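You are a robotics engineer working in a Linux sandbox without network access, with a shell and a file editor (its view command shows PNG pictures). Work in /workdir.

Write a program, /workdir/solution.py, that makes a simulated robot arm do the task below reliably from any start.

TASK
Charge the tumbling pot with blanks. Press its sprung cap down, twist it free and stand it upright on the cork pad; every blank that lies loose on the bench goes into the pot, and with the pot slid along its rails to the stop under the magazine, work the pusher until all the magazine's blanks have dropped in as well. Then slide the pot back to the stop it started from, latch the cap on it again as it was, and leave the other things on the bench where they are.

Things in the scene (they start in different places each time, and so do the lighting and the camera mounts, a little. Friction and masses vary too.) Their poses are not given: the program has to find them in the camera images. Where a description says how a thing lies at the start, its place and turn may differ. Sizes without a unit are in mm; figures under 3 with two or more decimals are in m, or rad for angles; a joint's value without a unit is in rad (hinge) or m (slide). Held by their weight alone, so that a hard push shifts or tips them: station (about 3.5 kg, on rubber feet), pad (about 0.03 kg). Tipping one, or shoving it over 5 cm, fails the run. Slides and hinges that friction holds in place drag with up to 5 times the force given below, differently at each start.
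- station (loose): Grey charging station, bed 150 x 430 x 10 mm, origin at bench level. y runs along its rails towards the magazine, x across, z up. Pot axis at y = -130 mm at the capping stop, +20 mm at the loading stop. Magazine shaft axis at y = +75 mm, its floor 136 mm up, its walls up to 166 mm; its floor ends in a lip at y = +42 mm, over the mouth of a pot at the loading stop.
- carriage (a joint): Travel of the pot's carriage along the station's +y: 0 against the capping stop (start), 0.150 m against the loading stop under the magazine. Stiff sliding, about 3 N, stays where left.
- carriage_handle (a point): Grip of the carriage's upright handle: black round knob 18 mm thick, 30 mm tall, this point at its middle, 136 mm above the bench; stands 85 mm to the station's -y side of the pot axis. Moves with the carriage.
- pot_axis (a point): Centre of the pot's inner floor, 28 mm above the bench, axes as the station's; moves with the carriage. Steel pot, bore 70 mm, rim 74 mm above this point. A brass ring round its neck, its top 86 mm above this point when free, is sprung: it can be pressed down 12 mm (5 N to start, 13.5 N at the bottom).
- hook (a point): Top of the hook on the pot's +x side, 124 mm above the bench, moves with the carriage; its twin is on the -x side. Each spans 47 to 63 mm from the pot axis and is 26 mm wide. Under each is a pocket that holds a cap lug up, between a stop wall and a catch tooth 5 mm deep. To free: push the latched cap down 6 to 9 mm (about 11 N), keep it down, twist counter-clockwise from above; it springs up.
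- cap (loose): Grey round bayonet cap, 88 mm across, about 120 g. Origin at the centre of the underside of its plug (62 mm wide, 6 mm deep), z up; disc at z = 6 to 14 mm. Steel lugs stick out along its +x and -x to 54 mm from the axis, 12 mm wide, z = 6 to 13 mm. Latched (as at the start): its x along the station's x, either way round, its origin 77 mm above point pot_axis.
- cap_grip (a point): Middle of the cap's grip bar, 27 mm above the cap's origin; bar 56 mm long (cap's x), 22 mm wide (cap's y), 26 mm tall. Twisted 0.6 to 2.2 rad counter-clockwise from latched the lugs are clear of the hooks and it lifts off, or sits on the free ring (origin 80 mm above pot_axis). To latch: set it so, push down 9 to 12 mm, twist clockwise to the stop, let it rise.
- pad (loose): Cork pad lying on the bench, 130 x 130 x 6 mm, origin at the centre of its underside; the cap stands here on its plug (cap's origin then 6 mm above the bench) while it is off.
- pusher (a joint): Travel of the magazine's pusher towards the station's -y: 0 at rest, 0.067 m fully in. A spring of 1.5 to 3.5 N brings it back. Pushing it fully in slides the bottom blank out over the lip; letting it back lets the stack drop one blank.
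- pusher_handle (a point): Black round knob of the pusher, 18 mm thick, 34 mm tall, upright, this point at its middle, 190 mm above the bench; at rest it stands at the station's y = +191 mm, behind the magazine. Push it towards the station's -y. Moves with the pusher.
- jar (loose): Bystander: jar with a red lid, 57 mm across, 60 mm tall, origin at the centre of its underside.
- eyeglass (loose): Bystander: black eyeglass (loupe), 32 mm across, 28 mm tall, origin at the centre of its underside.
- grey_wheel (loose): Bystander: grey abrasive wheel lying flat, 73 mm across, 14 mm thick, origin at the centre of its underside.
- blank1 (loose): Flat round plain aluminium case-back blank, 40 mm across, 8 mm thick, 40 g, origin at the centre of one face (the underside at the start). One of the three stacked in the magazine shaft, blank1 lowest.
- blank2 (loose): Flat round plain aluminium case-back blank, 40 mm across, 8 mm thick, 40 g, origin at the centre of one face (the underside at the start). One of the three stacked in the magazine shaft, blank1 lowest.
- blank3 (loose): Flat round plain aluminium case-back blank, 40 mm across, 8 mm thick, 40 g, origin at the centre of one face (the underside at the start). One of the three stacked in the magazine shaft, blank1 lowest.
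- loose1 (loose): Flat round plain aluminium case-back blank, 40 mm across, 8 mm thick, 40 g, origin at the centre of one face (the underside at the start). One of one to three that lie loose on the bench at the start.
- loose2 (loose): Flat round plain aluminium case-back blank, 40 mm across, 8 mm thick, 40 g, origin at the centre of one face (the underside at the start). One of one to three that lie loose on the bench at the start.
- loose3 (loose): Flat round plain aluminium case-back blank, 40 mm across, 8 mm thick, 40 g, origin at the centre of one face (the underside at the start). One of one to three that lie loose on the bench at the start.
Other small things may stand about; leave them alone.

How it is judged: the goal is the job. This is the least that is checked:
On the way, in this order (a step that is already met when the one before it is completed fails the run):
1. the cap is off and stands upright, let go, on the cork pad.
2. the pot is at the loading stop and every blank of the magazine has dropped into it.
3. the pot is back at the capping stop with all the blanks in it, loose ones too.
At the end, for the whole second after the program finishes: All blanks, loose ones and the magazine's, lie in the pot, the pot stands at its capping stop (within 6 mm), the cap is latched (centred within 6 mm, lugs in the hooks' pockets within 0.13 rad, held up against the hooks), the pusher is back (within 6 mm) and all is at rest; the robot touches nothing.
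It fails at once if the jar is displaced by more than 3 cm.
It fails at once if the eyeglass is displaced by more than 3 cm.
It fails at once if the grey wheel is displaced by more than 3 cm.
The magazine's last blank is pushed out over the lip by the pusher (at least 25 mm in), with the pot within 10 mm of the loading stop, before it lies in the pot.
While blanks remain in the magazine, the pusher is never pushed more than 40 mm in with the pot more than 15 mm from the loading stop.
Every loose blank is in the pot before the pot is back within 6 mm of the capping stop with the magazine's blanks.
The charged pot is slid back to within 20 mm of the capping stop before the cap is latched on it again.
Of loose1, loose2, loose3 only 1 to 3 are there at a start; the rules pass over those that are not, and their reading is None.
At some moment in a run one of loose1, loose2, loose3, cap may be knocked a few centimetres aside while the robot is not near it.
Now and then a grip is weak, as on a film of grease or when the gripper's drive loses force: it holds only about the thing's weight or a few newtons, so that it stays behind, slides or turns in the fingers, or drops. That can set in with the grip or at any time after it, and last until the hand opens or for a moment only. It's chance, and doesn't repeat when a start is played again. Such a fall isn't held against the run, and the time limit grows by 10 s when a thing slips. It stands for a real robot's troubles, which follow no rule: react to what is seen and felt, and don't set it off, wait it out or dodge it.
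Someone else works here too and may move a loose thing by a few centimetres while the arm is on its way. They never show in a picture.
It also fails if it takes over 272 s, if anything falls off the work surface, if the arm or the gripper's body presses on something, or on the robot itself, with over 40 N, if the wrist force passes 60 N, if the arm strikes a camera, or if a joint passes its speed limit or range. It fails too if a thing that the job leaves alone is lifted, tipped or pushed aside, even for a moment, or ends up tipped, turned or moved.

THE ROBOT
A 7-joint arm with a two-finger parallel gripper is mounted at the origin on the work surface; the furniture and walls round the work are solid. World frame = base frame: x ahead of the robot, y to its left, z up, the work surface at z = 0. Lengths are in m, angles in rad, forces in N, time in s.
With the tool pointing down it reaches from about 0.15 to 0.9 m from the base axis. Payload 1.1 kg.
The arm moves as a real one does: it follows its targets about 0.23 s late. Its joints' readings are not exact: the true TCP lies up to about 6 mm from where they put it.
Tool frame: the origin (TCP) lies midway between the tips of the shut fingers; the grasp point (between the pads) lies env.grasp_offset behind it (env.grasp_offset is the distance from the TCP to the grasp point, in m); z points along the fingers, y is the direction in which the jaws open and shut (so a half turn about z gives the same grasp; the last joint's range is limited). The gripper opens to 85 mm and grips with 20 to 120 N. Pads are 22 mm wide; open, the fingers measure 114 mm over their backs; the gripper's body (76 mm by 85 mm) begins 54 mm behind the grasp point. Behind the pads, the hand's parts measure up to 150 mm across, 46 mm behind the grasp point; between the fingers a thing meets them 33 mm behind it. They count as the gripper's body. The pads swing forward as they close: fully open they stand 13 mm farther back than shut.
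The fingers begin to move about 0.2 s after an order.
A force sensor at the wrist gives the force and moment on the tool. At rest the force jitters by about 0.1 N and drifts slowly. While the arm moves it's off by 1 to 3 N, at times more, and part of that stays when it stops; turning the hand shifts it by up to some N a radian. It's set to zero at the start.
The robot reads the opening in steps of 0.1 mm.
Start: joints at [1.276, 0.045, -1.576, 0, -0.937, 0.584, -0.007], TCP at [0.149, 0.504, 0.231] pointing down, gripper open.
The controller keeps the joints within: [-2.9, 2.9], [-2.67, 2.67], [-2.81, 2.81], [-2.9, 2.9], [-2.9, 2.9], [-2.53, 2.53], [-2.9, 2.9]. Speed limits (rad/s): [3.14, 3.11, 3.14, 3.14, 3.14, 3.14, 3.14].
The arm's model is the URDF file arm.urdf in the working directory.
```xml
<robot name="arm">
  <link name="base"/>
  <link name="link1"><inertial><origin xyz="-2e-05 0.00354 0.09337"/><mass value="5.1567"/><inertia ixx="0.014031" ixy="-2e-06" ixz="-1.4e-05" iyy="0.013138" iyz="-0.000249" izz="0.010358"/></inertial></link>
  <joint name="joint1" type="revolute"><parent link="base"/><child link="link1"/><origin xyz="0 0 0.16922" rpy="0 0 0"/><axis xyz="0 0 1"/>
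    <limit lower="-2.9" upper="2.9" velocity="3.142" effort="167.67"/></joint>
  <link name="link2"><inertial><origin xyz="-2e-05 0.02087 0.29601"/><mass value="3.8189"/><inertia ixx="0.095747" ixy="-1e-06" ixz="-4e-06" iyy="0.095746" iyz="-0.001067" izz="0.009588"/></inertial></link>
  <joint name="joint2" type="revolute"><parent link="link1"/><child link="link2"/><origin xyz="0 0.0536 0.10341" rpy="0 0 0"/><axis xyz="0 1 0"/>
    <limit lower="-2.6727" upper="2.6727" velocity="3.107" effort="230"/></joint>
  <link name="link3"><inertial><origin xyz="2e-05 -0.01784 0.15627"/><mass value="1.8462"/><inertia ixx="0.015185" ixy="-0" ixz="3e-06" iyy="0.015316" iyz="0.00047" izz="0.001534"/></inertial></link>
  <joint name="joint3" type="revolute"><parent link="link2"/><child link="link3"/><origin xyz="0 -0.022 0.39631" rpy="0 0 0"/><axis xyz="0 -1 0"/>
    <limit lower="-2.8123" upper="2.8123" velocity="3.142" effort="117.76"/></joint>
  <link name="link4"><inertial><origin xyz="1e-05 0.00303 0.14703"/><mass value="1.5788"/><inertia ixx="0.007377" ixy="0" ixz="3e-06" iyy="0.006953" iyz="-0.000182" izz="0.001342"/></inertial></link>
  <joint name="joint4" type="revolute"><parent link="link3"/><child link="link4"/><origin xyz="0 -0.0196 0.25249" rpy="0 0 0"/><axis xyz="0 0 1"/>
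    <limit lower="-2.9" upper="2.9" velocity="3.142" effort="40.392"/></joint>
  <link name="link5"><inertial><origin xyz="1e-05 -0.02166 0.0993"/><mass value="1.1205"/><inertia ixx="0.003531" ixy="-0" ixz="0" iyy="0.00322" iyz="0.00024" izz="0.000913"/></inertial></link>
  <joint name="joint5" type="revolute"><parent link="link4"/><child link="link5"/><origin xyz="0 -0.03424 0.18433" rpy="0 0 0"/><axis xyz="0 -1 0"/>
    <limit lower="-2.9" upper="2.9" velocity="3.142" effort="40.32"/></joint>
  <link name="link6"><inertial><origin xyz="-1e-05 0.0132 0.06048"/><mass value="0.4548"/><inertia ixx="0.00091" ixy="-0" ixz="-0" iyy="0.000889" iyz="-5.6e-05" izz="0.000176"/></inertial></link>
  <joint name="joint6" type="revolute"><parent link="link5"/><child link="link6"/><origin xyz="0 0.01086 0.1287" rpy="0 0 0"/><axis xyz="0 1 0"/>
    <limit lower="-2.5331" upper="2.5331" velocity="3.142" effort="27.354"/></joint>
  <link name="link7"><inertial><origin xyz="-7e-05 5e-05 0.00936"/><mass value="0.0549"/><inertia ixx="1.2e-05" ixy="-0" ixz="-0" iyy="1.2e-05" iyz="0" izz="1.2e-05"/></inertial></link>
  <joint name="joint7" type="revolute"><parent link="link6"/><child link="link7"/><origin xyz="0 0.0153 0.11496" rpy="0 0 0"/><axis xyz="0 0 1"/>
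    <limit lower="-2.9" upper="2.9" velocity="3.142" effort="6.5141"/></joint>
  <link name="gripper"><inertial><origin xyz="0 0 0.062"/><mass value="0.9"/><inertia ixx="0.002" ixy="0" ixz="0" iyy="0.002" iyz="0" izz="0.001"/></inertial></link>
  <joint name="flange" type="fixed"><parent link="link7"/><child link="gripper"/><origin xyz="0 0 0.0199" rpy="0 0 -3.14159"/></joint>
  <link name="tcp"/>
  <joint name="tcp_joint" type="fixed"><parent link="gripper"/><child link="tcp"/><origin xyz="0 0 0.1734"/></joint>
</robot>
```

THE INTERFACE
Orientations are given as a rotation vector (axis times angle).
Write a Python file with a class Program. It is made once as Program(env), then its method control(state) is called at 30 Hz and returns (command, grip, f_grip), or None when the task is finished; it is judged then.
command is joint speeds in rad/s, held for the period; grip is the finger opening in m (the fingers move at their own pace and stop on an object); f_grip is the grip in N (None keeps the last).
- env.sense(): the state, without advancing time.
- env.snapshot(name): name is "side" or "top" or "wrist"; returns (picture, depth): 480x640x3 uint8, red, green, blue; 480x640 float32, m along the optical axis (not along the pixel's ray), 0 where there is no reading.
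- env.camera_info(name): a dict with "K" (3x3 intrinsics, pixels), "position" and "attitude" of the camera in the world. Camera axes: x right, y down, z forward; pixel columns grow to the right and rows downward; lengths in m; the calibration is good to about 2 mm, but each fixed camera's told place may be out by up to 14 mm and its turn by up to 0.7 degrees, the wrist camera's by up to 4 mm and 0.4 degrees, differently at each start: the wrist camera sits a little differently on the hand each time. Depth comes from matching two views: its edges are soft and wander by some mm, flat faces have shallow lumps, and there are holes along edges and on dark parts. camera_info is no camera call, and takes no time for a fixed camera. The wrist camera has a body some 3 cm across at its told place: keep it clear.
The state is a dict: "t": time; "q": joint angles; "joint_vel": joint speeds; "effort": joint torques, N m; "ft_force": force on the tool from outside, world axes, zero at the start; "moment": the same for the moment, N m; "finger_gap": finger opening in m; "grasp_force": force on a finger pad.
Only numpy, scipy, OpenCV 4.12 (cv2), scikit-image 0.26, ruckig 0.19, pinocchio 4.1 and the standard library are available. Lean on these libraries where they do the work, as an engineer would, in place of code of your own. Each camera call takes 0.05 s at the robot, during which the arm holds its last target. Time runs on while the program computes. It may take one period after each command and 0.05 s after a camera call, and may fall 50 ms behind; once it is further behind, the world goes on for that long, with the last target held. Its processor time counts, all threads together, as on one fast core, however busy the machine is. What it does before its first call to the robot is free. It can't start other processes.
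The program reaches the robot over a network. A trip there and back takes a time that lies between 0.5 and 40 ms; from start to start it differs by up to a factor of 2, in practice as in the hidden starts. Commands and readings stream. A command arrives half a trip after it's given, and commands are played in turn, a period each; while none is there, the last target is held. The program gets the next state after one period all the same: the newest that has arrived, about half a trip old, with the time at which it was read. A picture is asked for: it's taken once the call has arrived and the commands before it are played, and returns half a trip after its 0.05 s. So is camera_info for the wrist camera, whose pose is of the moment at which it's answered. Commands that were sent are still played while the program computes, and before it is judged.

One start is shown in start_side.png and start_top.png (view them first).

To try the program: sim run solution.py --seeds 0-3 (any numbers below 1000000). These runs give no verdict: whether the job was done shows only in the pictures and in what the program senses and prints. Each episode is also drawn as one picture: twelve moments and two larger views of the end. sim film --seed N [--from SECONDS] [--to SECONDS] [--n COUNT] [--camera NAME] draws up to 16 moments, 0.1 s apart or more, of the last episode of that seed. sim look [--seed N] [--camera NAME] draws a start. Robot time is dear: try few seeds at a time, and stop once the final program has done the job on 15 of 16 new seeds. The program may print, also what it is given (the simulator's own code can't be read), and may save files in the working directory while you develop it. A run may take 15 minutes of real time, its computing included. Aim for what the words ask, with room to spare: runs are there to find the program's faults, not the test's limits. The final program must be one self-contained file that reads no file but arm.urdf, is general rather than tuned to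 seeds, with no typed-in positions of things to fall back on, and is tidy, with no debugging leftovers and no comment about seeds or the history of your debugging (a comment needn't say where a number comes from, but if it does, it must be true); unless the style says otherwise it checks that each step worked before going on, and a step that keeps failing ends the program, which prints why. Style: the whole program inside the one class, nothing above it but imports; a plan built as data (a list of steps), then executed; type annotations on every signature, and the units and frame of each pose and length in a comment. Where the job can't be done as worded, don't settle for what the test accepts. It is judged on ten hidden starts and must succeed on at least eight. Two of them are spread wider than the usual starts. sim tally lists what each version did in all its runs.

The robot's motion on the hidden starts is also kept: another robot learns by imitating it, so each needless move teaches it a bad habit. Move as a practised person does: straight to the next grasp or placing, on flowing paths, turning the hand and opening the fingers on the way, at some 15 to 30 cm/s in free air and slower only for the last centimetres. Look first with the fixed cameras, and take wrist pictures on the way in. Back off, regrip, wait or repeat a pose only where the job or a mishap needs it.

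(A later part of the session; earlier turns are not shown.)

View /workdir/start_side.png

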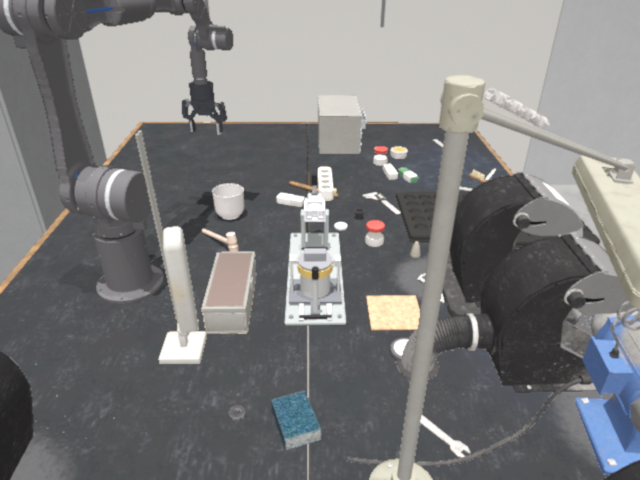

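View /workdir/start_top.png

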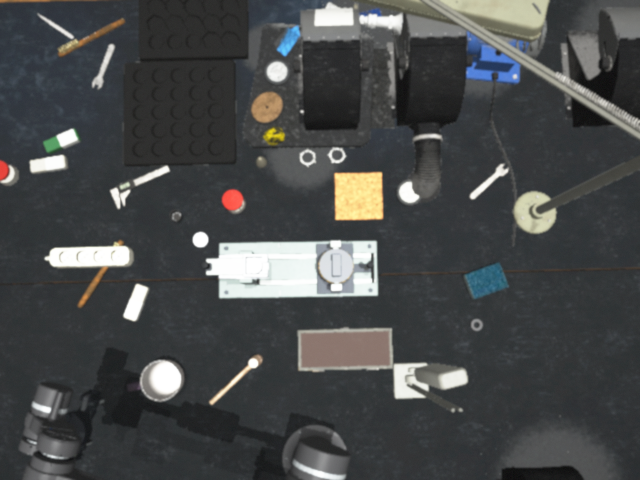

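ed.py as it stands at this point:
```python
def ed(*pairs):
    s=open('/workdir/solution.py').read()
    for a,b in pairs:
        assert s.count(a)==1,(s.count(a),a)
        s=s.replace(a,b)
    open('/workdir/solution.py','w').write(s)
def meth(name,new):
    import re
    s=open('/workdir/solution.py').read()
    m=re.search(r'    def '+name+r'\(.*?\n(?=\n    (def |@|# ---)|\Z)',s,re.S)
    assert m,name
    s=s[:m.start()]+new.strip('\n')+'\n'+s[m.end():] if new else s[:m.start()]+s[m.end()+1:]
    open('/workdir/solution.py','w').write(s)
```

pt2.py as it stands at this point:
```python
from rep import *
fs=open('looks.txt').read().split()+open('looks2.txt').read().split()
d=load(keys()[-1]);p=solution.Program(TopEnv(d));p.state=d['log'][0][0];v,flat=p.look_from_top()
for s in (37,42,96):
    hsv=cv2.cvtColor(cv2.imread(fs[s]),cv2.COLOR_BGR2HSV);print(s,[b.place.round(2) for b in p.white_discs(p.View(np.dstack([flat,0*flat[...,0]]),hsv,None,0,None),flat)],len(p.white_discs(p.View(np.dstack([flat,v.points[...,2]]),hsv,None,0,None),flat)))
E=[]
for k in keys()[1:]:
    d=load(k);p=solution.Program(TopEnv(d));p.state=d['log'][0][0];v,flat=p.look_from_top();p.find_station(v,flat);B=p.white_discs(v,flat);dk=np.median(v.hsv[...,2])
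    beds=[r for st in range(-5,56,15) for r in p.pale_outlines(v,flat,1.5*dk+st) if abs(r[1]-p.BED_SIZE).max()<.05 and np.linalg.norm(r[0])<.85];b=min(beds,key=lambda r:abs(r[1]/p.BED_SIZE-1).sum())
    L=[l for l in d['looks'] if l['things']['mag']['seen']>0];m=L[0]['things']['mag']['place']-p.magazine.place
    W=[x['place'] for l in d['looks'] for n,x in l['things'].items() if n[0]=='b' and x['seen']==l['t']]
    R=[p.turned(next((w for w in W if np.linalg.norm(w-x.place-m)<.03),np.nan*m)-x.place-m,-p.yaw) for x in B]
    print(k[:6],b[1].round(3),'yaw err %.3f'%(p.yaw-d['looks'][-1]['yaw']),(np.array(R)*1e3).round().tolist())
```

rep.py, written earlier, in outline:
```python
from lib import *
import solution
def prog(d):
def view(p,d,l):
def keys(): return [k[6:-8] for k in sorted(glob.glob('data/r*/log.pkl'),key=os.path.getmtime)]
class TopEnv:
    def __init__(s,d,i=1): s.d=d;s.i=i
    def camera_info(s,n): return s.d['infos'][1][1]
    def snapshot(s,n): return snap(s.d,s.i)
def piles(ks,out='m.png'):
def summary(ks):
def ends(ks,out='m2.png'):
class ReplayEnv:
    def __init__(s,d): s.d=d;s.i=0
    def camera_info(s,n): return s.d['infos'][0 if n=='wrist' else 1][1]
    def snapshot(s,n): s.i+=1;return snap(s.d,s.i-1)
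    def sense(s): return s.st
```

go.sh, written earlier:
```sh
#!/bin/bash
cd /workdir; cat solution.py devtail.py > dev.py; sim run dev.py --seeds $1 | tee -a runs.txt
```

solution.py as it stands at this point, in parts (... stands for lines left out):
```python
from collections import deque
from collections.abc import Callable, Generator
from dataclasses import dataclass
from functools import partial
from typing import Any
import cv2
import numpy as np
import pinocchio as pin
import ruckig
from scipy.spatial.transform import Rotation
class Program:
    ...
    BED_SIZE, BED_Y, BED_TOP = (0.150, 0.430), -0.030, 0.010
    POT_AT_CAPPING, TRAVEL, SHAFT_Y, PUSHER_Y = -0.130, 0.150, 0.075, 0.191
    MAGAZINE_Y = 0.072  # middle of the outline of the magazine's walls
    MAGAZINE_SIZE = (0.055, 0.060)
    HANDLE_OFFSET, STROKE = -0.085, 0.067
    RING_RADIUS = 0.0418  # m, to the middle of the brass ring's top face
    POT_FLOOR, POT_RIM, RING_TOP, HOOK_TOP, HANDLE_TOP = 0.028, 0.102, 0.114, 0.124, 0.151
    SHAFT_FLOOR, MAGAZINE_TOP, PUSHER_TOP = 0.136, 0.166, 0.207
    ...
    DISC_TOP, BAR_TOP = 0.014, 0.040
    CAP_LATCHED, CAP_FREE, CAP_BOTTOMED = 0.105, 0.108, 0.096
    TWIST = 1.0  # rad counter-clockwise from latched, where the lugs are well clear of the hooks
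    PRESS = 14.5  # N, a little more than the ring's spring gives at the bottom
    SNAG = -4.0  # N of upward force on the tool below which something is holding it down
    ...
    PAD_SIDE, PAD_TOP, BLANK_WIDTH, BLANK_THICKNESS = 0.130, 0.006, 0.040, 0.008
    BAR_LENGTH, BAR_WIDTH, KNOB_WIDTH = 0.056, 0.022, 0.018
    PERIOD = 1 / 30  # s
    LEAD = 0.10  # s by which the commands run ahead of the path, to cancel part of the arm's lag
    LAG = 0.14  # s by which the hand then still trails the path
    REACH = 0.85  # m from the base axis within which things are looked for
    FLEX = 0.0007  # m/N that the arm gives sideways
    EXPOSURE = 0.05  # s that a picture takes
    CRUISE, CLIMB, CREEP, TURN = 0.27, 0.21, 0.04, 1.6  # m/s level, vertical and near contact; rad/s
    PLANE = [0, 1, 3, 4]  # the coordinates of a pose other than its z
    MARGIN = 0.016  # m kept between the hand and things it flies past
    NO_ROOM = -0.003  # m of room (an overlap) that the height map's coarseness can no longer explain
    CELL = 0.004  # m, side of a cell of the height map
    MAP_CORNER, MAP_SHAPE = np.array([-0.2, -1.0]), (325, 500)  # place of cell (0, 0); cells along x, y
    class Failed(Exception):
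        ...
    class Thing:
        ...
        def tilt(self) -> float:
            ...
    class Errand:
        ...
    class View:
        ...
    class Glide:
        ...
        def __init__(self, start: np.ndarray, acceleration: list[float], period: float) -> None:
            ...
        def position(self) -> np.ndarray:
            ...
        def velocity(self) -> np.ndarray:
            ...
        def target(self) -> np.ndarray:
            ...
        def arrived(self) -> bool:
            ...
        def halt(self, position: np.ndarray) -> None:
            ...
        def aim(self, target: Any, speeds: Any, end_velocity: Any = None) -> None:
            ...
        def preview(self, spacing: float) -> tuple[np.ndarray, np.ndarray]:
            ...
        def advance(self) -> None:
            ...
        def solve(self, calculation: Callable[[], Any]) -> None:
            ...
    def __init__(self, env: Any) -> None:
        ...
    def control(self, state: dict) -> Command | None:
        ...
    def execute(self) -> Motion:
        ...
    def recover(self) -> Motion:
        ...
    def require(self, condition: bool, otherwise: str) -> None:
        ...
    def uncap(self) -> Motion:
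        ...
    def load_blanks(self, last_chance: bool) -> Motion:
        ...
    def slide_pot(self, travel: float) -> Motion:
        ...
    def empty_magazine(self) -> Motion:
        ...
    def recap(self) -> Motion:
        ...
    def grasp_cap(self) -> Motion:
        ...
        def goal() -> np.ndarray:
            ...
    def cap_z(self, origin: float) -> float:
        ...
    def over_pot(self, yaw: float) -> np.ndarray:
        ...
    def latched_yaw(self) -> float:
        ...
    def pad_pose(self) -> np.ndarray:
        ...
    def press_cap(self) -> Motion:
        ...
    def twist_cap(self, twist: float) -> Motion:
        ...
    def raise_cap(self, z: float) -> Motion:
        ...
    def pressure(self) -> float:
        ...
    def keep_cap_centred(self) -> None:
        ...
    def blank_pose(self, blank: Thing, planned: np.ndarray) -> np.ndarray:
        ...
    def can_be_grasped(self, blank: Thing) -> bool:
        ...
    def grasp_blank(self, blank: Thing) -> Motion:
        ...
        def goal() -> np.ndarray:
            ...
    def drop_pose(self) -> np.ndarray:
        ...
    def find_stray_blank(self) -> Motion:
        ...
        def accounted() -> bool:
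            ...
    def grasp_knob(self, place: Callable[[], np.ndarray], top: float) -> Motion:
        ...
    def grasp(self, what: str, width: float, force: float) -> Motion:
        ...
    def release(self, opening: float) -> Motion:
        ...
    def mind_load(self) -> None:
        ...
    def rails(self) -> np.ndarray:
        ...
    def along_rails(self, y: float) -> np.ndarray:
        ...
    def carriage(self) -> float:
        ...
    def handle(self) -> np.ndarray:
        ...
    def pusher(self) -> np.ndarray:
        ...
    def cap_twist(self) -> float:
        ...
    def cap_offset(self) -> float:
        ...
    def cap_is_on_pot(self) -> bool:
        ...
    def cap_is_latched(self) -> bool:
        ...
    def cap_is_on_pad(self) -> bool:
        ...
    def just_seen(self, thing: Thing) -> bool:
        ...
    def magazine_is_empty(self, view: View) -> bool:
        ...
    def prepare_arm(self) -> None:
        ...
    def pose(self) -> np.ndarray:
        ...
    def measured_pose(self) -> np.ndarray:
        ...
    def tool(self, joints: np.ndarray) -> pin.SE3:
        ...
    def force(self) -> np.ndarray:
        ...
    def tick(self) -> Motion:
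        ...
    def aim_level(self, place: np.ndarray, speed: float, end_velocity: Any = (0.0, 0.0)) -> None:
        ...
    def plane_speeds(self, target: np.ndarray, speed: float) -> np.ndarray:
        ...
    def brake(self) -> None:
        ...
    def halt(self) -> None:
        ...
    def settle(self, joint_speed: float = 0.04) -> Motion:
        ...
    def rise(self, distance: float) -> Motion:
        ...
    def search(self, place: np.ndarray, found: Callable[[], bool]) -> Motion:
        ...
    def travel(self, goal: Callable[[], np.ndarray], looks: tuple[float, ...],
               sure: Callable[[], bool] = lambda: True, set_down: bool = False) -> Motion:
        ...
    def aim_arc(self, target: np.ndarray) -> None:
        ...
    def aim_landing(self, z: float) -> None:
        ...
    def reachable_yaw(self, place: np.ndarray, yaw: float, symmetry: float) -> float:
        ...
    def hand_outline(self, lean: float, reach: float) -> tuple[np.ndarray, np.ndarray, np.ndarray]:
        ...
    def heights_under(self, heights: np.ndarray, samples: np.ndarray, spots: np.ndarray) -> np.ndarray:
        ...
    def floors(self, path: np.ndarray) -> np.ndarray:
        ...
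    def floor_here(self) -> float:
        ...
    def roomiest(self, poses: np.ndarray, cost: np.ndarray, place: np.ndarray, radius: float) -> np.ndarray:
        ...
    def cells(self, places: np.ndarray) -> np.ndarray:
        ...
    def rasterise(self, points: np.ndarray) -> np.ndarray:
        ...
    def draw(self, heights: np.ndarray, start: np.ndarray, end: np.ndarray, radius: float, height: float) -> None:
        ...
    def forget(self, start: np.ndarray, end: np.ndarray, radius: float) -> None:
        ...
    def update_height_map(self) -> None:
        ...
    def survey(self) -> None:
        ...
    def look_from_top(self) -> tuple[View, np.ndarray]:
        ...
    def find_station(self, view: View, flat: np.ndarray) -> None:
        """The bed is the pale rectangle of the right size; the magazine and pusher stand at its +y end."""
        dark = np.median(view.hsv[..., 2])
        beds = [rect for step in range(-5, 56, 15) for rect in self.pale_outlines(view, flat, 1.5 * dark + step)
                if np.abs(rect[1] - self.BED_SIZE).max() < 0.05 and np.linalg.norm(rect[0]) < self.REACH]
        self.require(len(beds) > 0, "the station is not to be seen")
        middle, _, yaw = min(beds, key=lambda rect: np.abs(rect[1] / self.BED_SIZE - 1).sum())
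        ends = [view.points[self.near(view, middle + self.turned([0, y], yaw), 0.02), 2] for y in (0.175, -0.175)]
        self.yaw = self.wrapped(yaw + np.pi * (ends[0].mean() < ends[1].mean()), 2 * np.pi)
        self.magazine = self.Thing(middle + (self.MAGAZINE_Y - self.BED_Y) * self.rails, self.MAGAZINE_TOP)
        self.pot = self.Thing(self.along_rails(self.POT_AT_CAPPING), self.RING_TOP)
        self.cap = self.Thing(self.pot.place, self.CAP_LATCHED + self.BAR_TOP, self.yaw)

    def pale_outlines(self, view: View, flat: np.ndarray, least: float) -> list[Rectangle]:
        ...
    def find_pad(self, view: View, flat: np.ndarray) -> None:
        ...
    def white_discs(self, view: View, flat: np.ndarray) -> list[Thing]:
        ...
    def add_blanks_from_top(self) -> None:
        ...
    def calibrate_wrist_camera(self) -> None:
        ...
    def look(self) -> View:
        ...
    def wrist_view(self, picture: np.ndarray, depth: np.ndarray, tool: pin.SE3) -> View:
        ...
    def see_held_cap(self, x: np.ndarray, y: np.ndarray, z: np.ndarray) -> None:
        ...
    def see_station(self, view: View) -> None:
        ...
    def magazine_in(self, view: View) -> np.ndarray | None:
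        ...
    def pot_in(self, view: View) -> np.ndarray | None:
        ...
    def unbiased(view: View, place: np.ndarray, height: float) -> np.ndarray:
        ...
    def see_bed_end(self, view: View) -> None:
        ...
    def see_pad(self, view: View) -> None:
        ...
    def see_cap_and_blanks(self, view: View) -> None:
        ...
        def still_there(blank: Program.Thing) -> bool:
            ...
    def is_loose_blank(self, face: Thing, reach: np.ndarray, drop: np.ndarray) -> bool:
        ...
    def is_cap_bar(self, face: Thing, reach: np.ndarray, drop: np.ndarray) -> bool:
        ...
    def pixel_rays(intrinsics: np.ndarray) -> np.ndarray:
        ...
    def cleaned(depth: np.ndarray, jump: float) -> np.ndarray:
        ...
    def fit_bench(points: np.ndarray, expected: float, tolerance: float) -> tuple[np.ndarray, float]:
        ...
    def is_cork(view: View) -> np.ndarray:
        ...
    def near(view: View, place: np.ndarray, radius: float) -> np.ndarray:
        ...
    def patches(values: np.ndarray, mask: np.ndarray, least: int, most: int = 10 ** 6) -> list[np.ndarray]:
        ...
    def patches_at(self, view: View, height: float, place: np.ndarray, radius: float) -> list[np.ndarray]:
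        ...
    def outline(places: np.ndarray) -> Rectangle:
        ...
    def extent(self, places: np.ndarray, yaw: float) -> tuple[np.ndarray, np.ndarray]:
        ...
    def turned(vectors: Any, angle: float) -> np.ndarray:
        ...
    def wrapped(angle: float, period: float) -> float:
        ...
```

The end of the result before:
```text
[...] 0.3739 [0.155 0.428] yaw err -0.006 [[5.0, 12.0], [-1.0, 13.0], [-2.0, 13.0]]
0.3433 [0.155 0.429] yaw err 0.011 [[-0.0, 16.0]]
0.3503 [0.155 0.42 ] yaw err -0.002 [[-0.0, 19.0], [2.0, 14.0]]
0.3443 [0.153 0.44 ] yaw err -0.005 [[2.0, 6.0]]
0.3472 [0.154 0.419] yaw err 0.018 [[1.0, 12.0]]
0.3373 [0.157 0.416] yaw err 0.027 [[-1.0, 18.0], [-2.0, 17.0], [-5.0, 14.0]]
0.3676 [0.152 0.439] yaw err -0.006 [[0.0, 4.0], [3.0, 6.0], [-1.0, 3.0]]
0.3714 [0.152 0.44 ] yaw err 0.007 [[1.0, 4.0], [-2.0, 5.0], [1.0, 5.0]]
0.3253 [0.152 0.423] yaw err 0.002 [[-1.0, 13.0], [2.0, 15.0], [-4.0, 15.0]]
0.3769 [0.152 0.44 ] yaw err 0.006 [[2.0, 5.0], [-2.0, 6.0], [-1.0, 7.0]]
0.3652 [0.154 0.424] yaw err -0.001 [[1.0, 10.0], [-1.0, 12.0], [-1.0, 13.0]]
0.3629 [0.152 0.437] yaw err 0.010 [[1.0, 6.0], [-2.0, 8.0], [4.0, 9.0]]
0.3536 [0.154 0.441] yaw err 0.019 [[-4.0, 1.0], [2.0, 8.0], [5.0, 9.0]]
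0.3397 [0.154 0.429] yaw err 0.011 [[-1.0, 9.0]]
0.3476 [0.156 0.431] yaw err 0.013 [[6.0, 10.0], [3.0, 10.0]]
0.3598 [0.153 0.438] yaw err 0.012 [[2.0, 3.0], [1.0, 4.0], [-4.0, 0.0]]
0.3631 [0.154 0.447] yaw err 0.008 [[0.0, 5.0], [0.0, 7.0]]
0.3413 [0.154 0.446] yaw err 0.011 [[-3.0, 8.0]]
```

```bash
cd /workdir && cat > e19.py <<'E'
from ed import *
ed(('''        middle, _, yaw = min(beds,''','''        middle, size, yaw = min(beds,'''),
('''        self.magazine = self.Thing(middle + (self.MAGAZINE_Y - self.BED_Y) * self.rails, self.MAGAZINE_TOP)
''','''        bias = 0.005 + abs(size[1] - 0.437) / 2  # m: the pusher lengthens the +y end, the dark stop shortens the other
        self.magazine = self.Thing(middle + (self.MAGAZINE_Y - self.BED_Y - bias) * self.rails, self.MAGAZINE_TOP)
'''))
E
python3 e19.py; python3 pt2.py | tail -22 | cut -c1-7,35- | tr '\n' ' '; python3 -m pyflakes solution.py; awk 'length>120' solution.py; echo; ./go.sh 218,219,230,248 2>&1 | grep -v picture; python3 -c "
from rep import *
ends(keys()[-4:]);summary(keys()[-4:])"
```

View /workdir/m2.png

```text
0.3571  [[1.0, 0.0], [-0.0, 0.0], [1.0, 1.0]] 0.3669  [[-1.0, 0.0]] 0.3431  [[0.0, -3.0]] 0.3446  [[5.0, -4.0], [-0.0, -0.0]] 0.3739 6 [[5.0, 2.0], [-1.0, 4.0], [-2.0, 4.0]] 0.3433  [[-0.0, 7.0]] 0.3503 2 [[-0.0, 6.0], [2.0, 0.0]] 0.3443 5 [[2.0, -1.0]] 0.3472  [[1.0, -2.0]] 0.3373  [[-1.0, 2.0], [-2.0, 2.0], [-5.0, -1.0]] 0.3676 6 [[0.0, -2.0], [3.0, 0.0], [-1.0, -3.0]] 0.3714  [[1.0, -2.0], [-2.0, -1.0], [1.0, -1.0]] 0.3253  [[-1.0, 1.0], [2.0, 3.0], [-4.0, 3.0]] 0.3769  [[2.0, -1.0], [-2.0, 0.0], [-1.0, 1.0]] 0.3652 1 [[1.0, -2.0], [-1.0, 1.0], [-1.0, 2.0]] 0.3629  [[1.0, 1.0], [-2.0, 2.0], [4.0, 3.0]] 0.3536  [[-4.0, -6.0], [2.0, 1.0], [5.0, 2.0]] 0.3397  [[-1.0, -0.0]] 0.3476  [[6.0, 2.0], [3.0, 2.0]] 0.3598  [[2.0, -2.0], [1.0, -1.0], [-4.0, -5.0]] 0.3631  [[0.0, -5.0], [0.0, -3.0]] 0.3413  [[-3.0, -2.0]] 
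seed 218: ran (48.94 s, 0.09 s of it while the program computed)
  peaks (forces smoothed over 0.04 s; joint_speed as a share of its limit): {'wrist_N': 28.45, 'joint_speed': 0.46}; upsets: ['pad was moved 30 mm at 9.3 s', 'cap knocked at 15.1 s']
  printed:
    key 0.3385_-0.0190
    mount [ 0.0768  0.008  -0.1431] blanks 1
    Done: the pot is charged and capped.
seed 219: ran (47.33 s, 0.08 s of it while the program computed)
  peaks (forces smoothed over 0.04 s; joint_speed as a share of its limit): {'wrist_N': 21.78, 'joint_speed': 0.48}; upsets: ['pad was moved 19 mm at 7.7 s', 'cap knocked at 14.7 s']
  printed:
    key 0.3722_0.0077
    mount [ 0.0765  0.009  -0.1399] blanks 1
    Done: the pot is charged and capped.
seed 230: ran (51.85 s, 0.05 s of it while the program computed)
  peaks (forces smoothed over 0.04 s; joint_speed as a share of its limit): {'wrist_N': 21.88, 'joint_speed': 0.55}
  printed:
    key 0.3645_-0.0130
    mount [ 0.0795  0.0116 -0.1395] blanks 2
    Done: the pot is charged and capped.
seed 248: ran (59.93 s, 0.13 s of it while the program computed)
  peaks (forces smoothed over 0.04 s; joint_speed as a share of its limit): {'wrist_N': 27.58, 'joint_speed': 0.45}; upsets: ['loose2 knocked at 40.4 s']
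  printed:
    key 0.3381_-0.0331
    mount [ 0.0738  0.0091 -0.1421] blanks 3
    Done: the pot is charged and capped.
4 run
0.3722_0.0077 t 45.7 off [-0.3  0.1] top 145.2 tilt 0.002 twist -0.022 car 1.0 fill 37 station moved [ 0.7 -0.3] ['0.8s h111.4', '0.8s h113.3']
0.3645_-0.0130 t 50.3 off [0.3 0.2] top 145.4 tilt 0.007 twist -0.026 car 1.0 fill 40 station moved [ 0.5 -0.4] ['0.6s h111.6', '0.8s h115.0']
0.3385_-0.0190 t 47.4 off [ 0.9 -0.1] top 145.3 tilt 0.002 twist -0.020 car 0.6 fill 37 station moved [ 1.3 -0.2] ['0.8s h111.5', '0.9s h113.8']
0.3381_-0.0331 t 58.4 off [-0.6  0. ] top 145.2 tilt 0.002 twist -0.031 car 0.4 fill 43 station moved [ 0.3 -0.4] ['0.8s h111.5', '0.9s h113.9']
```

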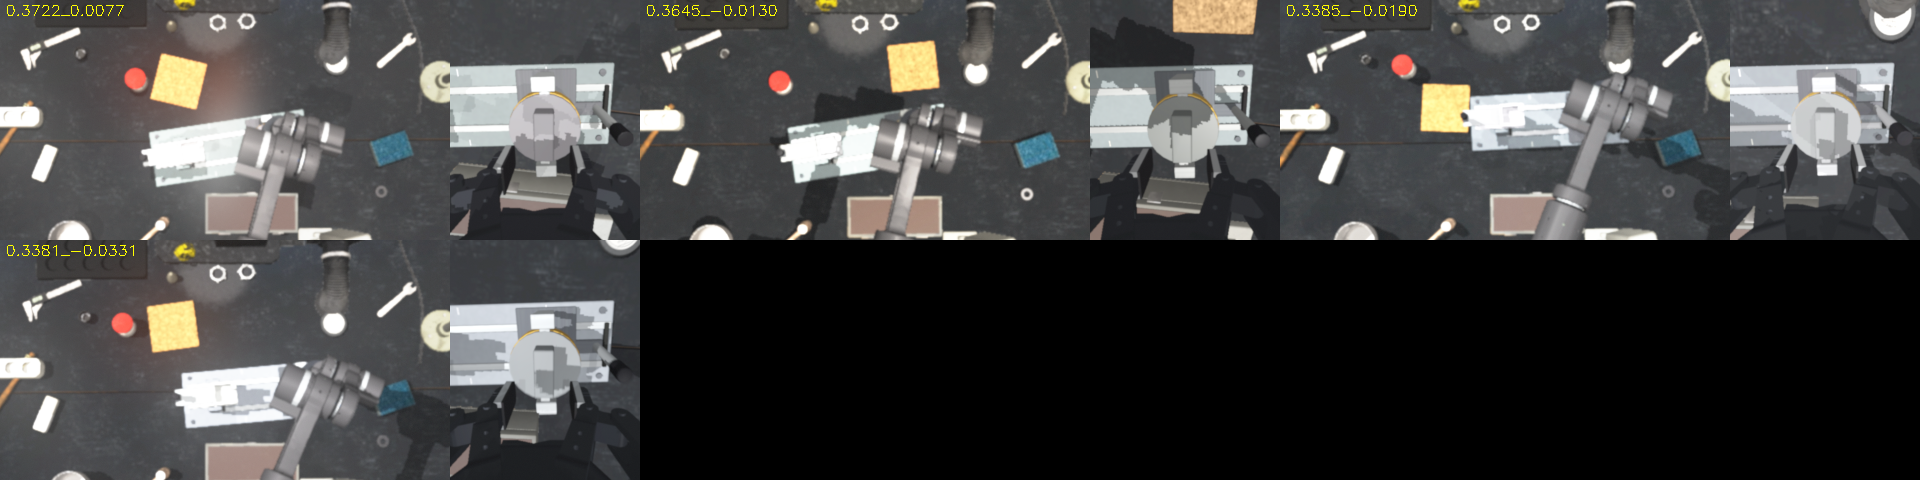

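```bash
cd /workdir && cat > df.py <<'E'
from rep import *
import sys
def diffs(ks,out='m.png'):
    ims=[]
    for k in ks:
        d=load(k);a=snap(d,1)[0];b=snap(d,len(d['snapnames'])-1)[0]
        g=lambda x:cv2.cvtColor(x,cv2.COLOR_RGB2GRAY)
        t=np.dstack([g(b),g(b),g(a)])[110:370,40:560].copy();cv2.putText(t,k[:6],(5,15),0,.5,(0,255,255));ims.append(cv2.resize(t,None,fx=1.2,fy=1.2))
    while len(ims)%3: ims.append(ims[0]*0)
    cv2.imwrite(out,np.vstack([np.hstack(ims[i:i+3]) for i in range(0,len(ims),3)]))
if __name__=='__main__': diffs(keys()[-int(sys.argv[1]):])
E
python3 df.py 6
python3 - <<'E'
import ast,re
s=open('/workdir/solution.py').read();t=ast.parse(s)
print([type(n).__name__ for n in t.body],len(s.splitlines()))
for n in ast.walk(t):
    if isinstance(n,ast.FunctionDef):
        if n.returns is None or any(a.annotation is None and a.arg!='self' for a in n.args.args): print('unannotated',n.name)
        if len(re.findall(r'\b'+n.name+r'\b',s))<2: print('unused',n.name)
        if not ast.get_docstring(n): print('nodoc',n.name,end='; ')
print()
for c in set(re.findall(r'\b[A-Z][A-Z_]{2,}\b',s)):
    if len(re.findall(r'\b'+c+r'\b',s))<2: print('unused const',c)
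print([l for l in s.splitlines() if re.search('seed|debug|TODO|open\(',l,re.I)])
E
```

View /workdir/m.png

```bash
cd /workdir && sed -n 142,470p solution.py
```

```text
['ImportFrom', 'ImportFrom', 'ImportFrom', 'ImportFrom', 'ImportFrom', 'Import', 'Import', 'Import', 'Import', 'ImportFrom', 'ClassDef'] 1290
nodoc __init__; unused control
nodoc control; nodoc require; nodoc cap_is_on_pot; nodoc cap_is_latched; nodoc cap_is_on_pad; nodoc just_seen; nodoc magazine_is_empty; nodoc prepare_arm; nodoc add_blanks_from_top; nodoc is_cork; nodoc tilt; nodoc __init__; nodoc position; nodoc velocity; nodoc target; nodoc arrived; nodoc halt; nodoc aim; nodoc advance; nodoc goal; nodoc goal; nodoc accounted; nodoc still_there; 
unused const RETR_EXTERNAL
unused const MORPH_OPEN
unused const CHAIN_APPROX_SIMPLE
unused const LOCAL_WORLD_ALIGNED
unused const INTER_NEAREST
unused const MORPH_GRADIENT
unused const MORPH_CLOSE
unused const MORPH_ELLIPSE
unused const POT_RIM
unused const INTER_LINEAR
[]
<stdin>:12: SyntaxWarning: invalid escape sequence '\('
```

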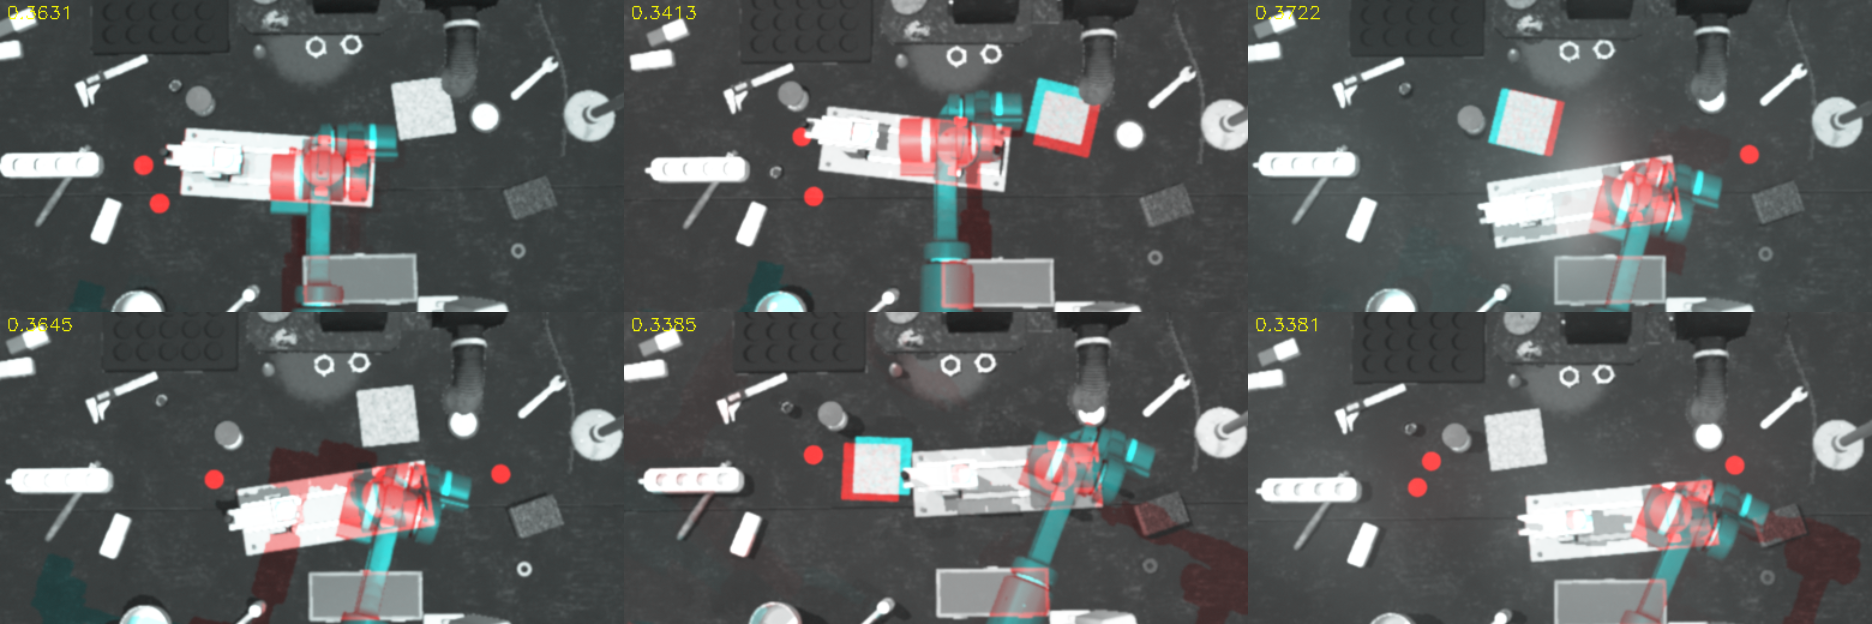

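```text
        def advance(self) -> None:
            self.solve(partial(self.generator.update, self.input, self.output))
            if np.isfinite(self.output.new_acceleration).all():
                self.output.pass_to_input(self.input)

        def solve(self, calculation: Callable[[], Any]) -> None:
            """Run a calculation; where Ruckig finds no motion, round the state and free the coordinates' timing."""
            try:
                calculation()
            except ruckig.RuckigError:
                self.input.current_velocity = list(self.velocity.round(4))
                self.input.current_acceleration = list(np.round(self.input.current_acceleration, 2))
                self.input.synchronization = ruckig.Synchronization.No
                calculation()
                self.input.synchronization = ruckig.Synchronization.Phase

    # ------------------------------------------------------------------ the plan

    def __init__(self, env: Any) -> None:
        cv2.setNumThreads(1)
        self.env = env
        self.model = pin.buildModelFromUrdf("arm.urdf")
        self.data, self.tcp_frame = self.model.createData(), self.model.getFrameId("tcp")
        self.plan: list[tuple[str, Callable[[], Program.Motion], int]] = [  # name, action, tries
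            ("stand the cap on the pad", self.uncap, 6),
            ("put the loose blanks into the pot", partial(self.load_blanks, False), 9),
            ("slide the pot to the loading stop", partial(self.slide_pot, self.TRAVEL), 4),
            ("empty the magazine into the pot", self.empty_magazine, 3),
            ("put in any blank that is still outside", partial(self.load_blanks, True), 4),
            ("slide the pot back to the capping stop", partial(self.slide_pot, 0.0), 4),
            ("latch the cap on the pot", self.recap, 6),
            ("come to rest above the cap", self.settle, 2),
        ]
        self.history: deque[dict] = deque(maxlen=12)  # the latest states
        self.opening, self.squeeze = 0.085, 40.0  # m, N: the gripper's order
        self.held: str | None = None  # "cap", "blank" or "knob"
        self.held_gap = 0.0  # m between the fingers when they took it
        self.hang = 0.0  # m from the TCP down to the top of the held cap's disc
        self.overhang = 0.0  # m from the TCP to the held cap's axis, along the tool's x
        self.trim = np.zeros(3)  # m, world: added to the path to make up for the arm's flex or to ease a load
        self.bearing = 0.0  # N with which to bear down on a held knob
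        self.under_way = False  # whether the level part of a flight has begun
        self.room = np.inf  # m left round the hand at the pose it is bound for
        self.bench = 0.0  # m, world z of the bench under the hand
        self.fill = 0.0  # m that the blanks in the pot reach above its floor
        self.blanks: list[Program.Thing] = []  # those known to lie outside the pot and the magazine
        self.dismissed: list[np.ndarray] = []  # places of things that only looked like blanks from the top
        self.errand: Program.Errand | None = None
        self.fine_map = np.full(self.MAP_SHAPE, np.nan, np.float32)  # heights (m) from the wrist camera
        self.top_error = np.zeros(2)  # m, world: to be added to places from the top camera
        self.commands = self.execute()

    def control(self, state: dict) -> Command | None:
        self.state = state
        self.history.append(state)
        return next(self.commands, None)

    def execute(self) -> Motion:
        """Run the plan; a step that fails is taken up again from how things then stand."""
        try:
            self.prepare_arm()
            self.survey()
        except self.Failed as reason:
            print(f"Stopped before moving: {reason}.")
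            return
        for name, action, tries in self.plan:
            for attempt in range(tries):
                try:
                    if attempt:
                        yield from self.recover()
                    yield from action()
                    break
                except self.Failed as reason:
                    print(f"At {self.state['t']:.1f} s, trying to {name}: {reason}.")
            else:
                print(f"Stopped: could not {name} in {tries} tries.")
                return
        print("Done: the pot is charged and capped.")

    def recover(self) -> Motion:
        """Brake, let go of anything that is not being carried, and look from just above the things below."""
        self.brake()
        carrying = self.held == "blank" or self.held == "cap" and not self.cap_is_on_pot()
        if not carrying or self.pressure() < self.SNAG:
            yield from self.release(max(self.opening, 0.048))
        self.lift.aim([max(self.pose[2], self.floor_here() + 0.025)], [self.CLIMB])
        yield from self.settle()
        self.look()

    def require(self, condition: bool, otherwise: str) -> None:
        if not condition:
            raise self.Failed(otherwise)

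    # ------------------------------------------------------------------ the steps

    def uncap(self) -> Motion:
        """Free the cap if it is latched, and stand it on the pad."""
        if self.held != "cap":
            if self.just_seen(self.cap) and self.cap_is_on_pad():
                return
            yield from self.grasp_cap()
            if self.cap_is_on_pot() and (self.cap_twist() < 0.7 or self.cap_offset() > 0.002):
                yield from self.press_cap()
                yield from self.twist_cap(self.TWIST)
                self.require(self.cap_twist() > 0.7, "the cap will not turn")
                yield from self.raise_cap(self.cap_z(self.CAP_FREE) + 0.02)
                self.require(self.pressure() >= self.SNAG, "the cap has caught under a hook")
        yield from self.travel(self.pad_pose, looks=(0.20, 0.11, 0.05), set_down=True)
        yield from self.release(0.048)
        yield from self.rise(0.048)
        self.require(self.just_seen(self.cap) and self.cap_is_on_pad(), "the cap is not standing on the pad")

    def load_blanks(self, last_chance: bool) -> Motion:
        """Carry blanks to the pot, nearest first, until neither camera shows another.

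        Unless this is the last chance, one that is hemmed in is left until the carriage has moved.
        """
        while True:
            if self.held != "blank":
                if self.errand:
                    yield from self.find_stray_blank()
                if not self.blanks:
                    self.add_blanks_from_top()
                self.opening = 0.060
                by_distance = sorted(self.blanks, key=lambda other: np.linalg.norm(other.place - self.pose[:2]))
                blank = next(filter(self.can_be_grasped, by_distance), None)
                if blank is None:
                    self.require(not (last_chance and self.blanks), "a blank lies where the hand has no room")
                    return
                yield from self.grasp_blank(blank)
            yield from self.travel(self.drop_pose, looks=(0.12,))
            yield from self.release(0.060)
            yield from self.rise(0.012)
            self.require(self.fill > self.BLANK_THICKNESS / 2, "no blank is to be seen in the pot")
            self.errand = None

    def slide_pot(self, travel: float) -> Motion:
        """Slide the carriage to the stop at this travel (m along the station's y).

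        The station's feet hold little more than a stiff carriage drags, so the hand bears down as the drag demands.
        """
        yield from self.grasp_knob(self.handle, self.HANDLE_TOP)
        way = np.sign(travel - self.TRAVEL / 2) * self.rails
        start, pot = self.measured_pose()[:2], self.pot.place
        distance, drag = max((travel - self.carriage()) * (way @ self.rails), 0.0), 0.0
        self.forget(self.handle(), pot, 0.075)
        origin = self.pose[:2] + way * ((start - self.pose[:2]) @ way)
        self.aim_level(origin + way * (distance - 0.006), 0.17, 0.03 * way)
        while True:
            if (self.pose[:2] - origin) @ way > distance - 0.008:
                self.aim_level(origin + way * (distance + 0.002 + self.FLEX * drag), 0.05)
            yield from self.tick()
            done, load = (self.measured_pose()[:2] - start) @ way, (self.unloaded - self.force())[:2] @ way
            self.pot.place = pot + way * done
            if load > 26.0:
                break
            if done < distance - 0.005:
                drag += 0.2 * (load - drag)
                self.bearing = np.clip(2.0 * drag - 4.0, 10.0, 24.0)
            elif load > drag + 3.0:
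                break
            if self.plane.arrived and np.abs(self.state["joint_vel"]).max() < 0.02:
                break
        self.aim_level(self.measured_pose()[:2], 0.05)
        yield from self.release(0.044)
        yield from self.rise(0.012)
        self.require(abs(self.carriage() - travel) < 0.004, "the pot is not at the stop")

    def empty_magazine(self) -> Motion:
        """Work the pusher, looking into the shaft after each stroke.

        Each blank is eased over the lip: one that is flung across the pot stands on edge against the wall.
        """
        yield from self.grasp_knob(self.pusher, self.PUSHER_TOP)
        rest = self.pose[:2]
        strokes = [(0.034, 0.15, 0.05), (self.STROKE + 0.002, 0.05, 0.0), (-0.001, 0.18, 0.0)]  # m in; m/s, at its end
        for _ in range(7):
            self.require(abs(self.carriage() - self.TRAVEL) < 0.008, "the pot is not under the magazine")
            reached = 0.0
            for depth, speed, end_speed in strokes:
                self.aim_level(rest - depth * self.rails, speed, -end_speed * self.rails)
                while (depth - (rest - self.pose[:2]) @ self.rails > 0.002) if end_speed else not self.plane.arrived:
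                    yield from self.tick()
                    slack = (self.state["finger_gap"] - self.held_gap) / 2
                    reached = max(reached, (rest - self.measured_pose()[:2]) @ self.rails - slack)
                    self.require(self.force()[:2] @ self.rails < 20.0, "the pusher is jammed")
            yield from self.settle()
            if self.magazine_is_empty(self.look()) and reached > 0.8 * self.STROKE:
                yield from self.release(0.044)
                return
        raise self.Failed("blanks are still in the magazine")

    def recap(self) -> Motion:
        """Fetch the cap, seat it, press it, twist it to the stop and let it rise."""
        if self.held != "cap":
            if self.just_seen(self.cap) and self.cap_is_latched():
                return
            yield from self.grasp_cap()
        if not self.cap_is_on_pot():
            yaw = self.latched_yaw() + self.TWIST
            yield from self.travel(lambda: np.array([*self.over_pot(yaw), self.cap_z(self.CAP_FREE + 0.002), yaw, 0]),
                                   looks=(0.10,), set_down=True)
        yield from self.press_cap()
        bottom = self.measured_pose()[2]
        yield from self.twist_cap(-0.12)
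        self.plane.aim(self.plane.position + [0, 0, 0.02, 0], [self.CREEP, self.CREEP, 0.5, 0.5])
        yield from self.raise_cap(bottom - self.trim[2] + self.CAP_LATCHED - self.CAP_BOTTOMED + 0.001)
        yield from self.release(0.048)
        yield from self.rise(0.052)
        self.require(self.just_seen(self.cap) and self.cap_is_latched(), "the cap is not latched")

    # ------------------------------------------------------------------ the cap

    def grasp_cap(self) -> Motion:
        """Take the cap by its bar, with the fingertips just over its disc so that they can press on it."""
        yield from self.search(self.cap.place, lambda: not self.cap.missed)
        self.require(not self.cap.missed, "the cap is nowhere to be seen upright")
        self.opening, start, chosen = 0.048, self.state["t"] - 0.1, self.pose

        def goal() -> np.ndarray:
            nonlocal chosen
            z = self.bench + self.cap.top - self.BAR_TOP + self.DISC_TOP + 0.015 * self.cap.tilt
            if self.cap_is_on_pot():
                return np.array([*self.cap.place, z, self.latched_yaw() + self.cap_twist(), 0])
            nearest = chosen[3] + self.wrapped(self.cap.yaw - chosen[3], np.pi)
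            place, options = self.cap.place - (self.BAR_TOP - self.DISC_TOP) * np.array(self.cap.normal), []
            for yaw in (nearest, nearest - np.pi, nearest + np.pi):
                lean = np.arcsin(self.turned(self.cap.normal, -yaw)[0]) * (self.cap.tilt > 0.05)
                options.append([*place, z + 0.002, yaw, lean])  # higher, as here no spring gives under the tips
            chosen = self.roomiest(np.array(options), np.array([0.0, 0.015, 0.015]), self.cap.place, 0.058)
            return chosen

        self.cap.missed = True
        yield from self.travel(goal, looks=(0.48, 0.26, 0.13, 0.05), sure=lambda: self.cap.seen > start)
        yield from self.grasp("cap", self.BAR_WIDTH, 60.0)
        self.hang = self.measured_pose()[2] - (self.bench + self.cap.top - self.BAR_TOP + self.DISC_TOP)
        self.overhang = 0.0
        self.forget(self.cap.place, self.cap.place, 0.046)

    def cap_z(self, origin: float) -> float:
        """The TCP's world z (m) that puts the held cap's origin at this height (m)."""
        return self.bench + origin + self.DISC_TOP + self.hang

    def over_pot(self, yaw: float) -> np.ndarray:
        """The TCP's place that puts the held cap on the pot's axis at this yaw (rad)."""
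        return self.pot.place - self.turned([self.overhang, 0], yaw)

    def latched_yaw(self) -> float:
        """The hand's yaw (rad) on the latched cap: of the two, that which leaves the last joint more play."""
        return self.reachable_yaw(self.pot.place, self.yaw + self.TWIST / 2, np.pi) - self.TWIST / 2

    def pad_pose(self) -> np.ndarray:
        """The pose that stands the held cap on the pad, as near its middle as the things round it allow."""
        shifts = [(x, y) for x in (0, -0.018, 0.018) for y in (0, -0.018, 0.018)]
        yaw, z = self.plane.target[2], self.cap_z(self.PAD_TOP - 0.001)
        options = np.array([[*(self.pad.place + self.turned(shift, self.pad.yaw)), z, yaw + turn, 0]
                            for shift in shifts for turn in (0, -0.5, 0.5, -1.0, 1.0, -1.5, 1.5)])
        cost = 0.008 * np.abs(options[:, 3] - yaw) + 0.3 * np.linalg.norm(options[:, :2] - self.pad.place, axis=1)
        return self.roomiest(options, cost, self.pad.place, 0.05)

    def press_cap(self) -> Motion:
        """Push the cap down the middle of the pot until it is felt to stop."""
        self.aim_level(self.over_pot(self.pose[3]), self.CREEP)
        while np.linalg.norm(self.pose[:2] - self.plane.target[:2]) > 0.003:
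            yield from self.tick()
        expected = self.cap_z(self.CAP_BOTTOMED) - 0.002  # the pressing arm gives by about this much
        deepest = expected - 0.008
        while self.pressure() < self.PRESS and self.pose[2] > deepest:
            if self.pose[2] > expected + 0.0005:
                self.lift.aim([expected], [0.035], [-0.008])
            else:
                self.lift.aim([deepest - 0.001], [0.008])
            yield from self.tick()
            self.keep_cap_centred()
        self.lift.halt(self.lift.position - self.LAG * self.lift.velocity)
        self.require(self.pressure() > 9.0, "the ring's spring is not to be felt under the cap")
        self.require(self.measured_pose()[2] < self.cap_z(self.CAP_BOTTOMED + 0.004), "the cap will not go down")

    def twist_cap(self, twist: float) -> Motion:
        """Turn the cap, held down, to this twist (rad counter-clockwise from latched) or to a stop before it."""
        yaw = self.pose[3] + twist - self.cap_twist()
        place = self.over_pot(yaw)
        way, free, friction = np.sign(yaw - self.pose[3]), self.state["moment"][2], 0.2
        feel_from = yaw + 0.14 if way < 0 else np.inf  # clockwise, the last part is turned slowly
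        while way * (yaw - self.pose[3]) > 0.002:
            feeling = way < 0 and self.pose[3] < feel_from + 0.02
            if way < 0 and not feeling:
                self.plane.aim([*place, feel_from, 0], [self.CREEP, self.CREEP, 1.4, 1.0], [0, 0, -0.2, 0])
            else:
                self.plane.aim([*place, yaw, 0], [self.CREEP, self.CREEP, 0.25 if feeling else 1.4, 1.0])
            yield from self.tick()
            self.keep_cap_centred()
            self.trim[2] += 1.2e-5 * np.clip(self.pressure() - self.PRESS, -8, 15)
            torque = -way * (self.state["moment"][2] - free)  # N m against the turn
            if torque > (friction + 0.25 if feeling else 1.0):
                self.halt()
                return
            friction += 0.2 * (torque - friction) * (not feeling)
        yield from self.settle(0.15)

    def raise_cap(self, z: float) -> Motion:
        """Ease the hand up towards this world z (m) until the cap is up on the free ring, or is held down.

        The disc passes the hooks with 3 mm to spare, so the trim against the arm's flex must fade with the load.
        """
        self.lift.aim([z], [self.CREEP])
        while not self.lift.arrived and self.measured_pose()[2] < self.cap_z(self.CAP_FREE - 0.002):
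            yield from self.tick()
            self.trim[:2] *= 0.88
            self.keep_cap_centred()
            if self.pressure() < self.SNAG:
                self.halt()

    def pressure(self) -> float:
        """The upward force (N) on the tool, over what it read in free air just before."""
        return float(self.force()[2] - self.unloaded[2])

    def keep_cap_centred(self) -> None:
        """Trim away the sideways flex of the pressing arm, but give way to a sideways load."""
        load = self.force()[:2] - self.unloaded[:2]
        drift = 0.07 * (self.pose[:2] - self.measured_pose()[:2]) + 4e-5 * (load - np.clip(load, -4, 4))
        self.trim[:2] = np.clip(self.trim[:2] + drift, -0.005, 0.005)

    # ------------------------------------------------------------------ the blanks

    def blank_pose(self, blank: Thing, planned: np.ndarray) -> np.ndarray:
        """The pose that takes a blank by its rim.

        It turns and leans from the planned pose as the things round it demand, and at need grips higher up.
```

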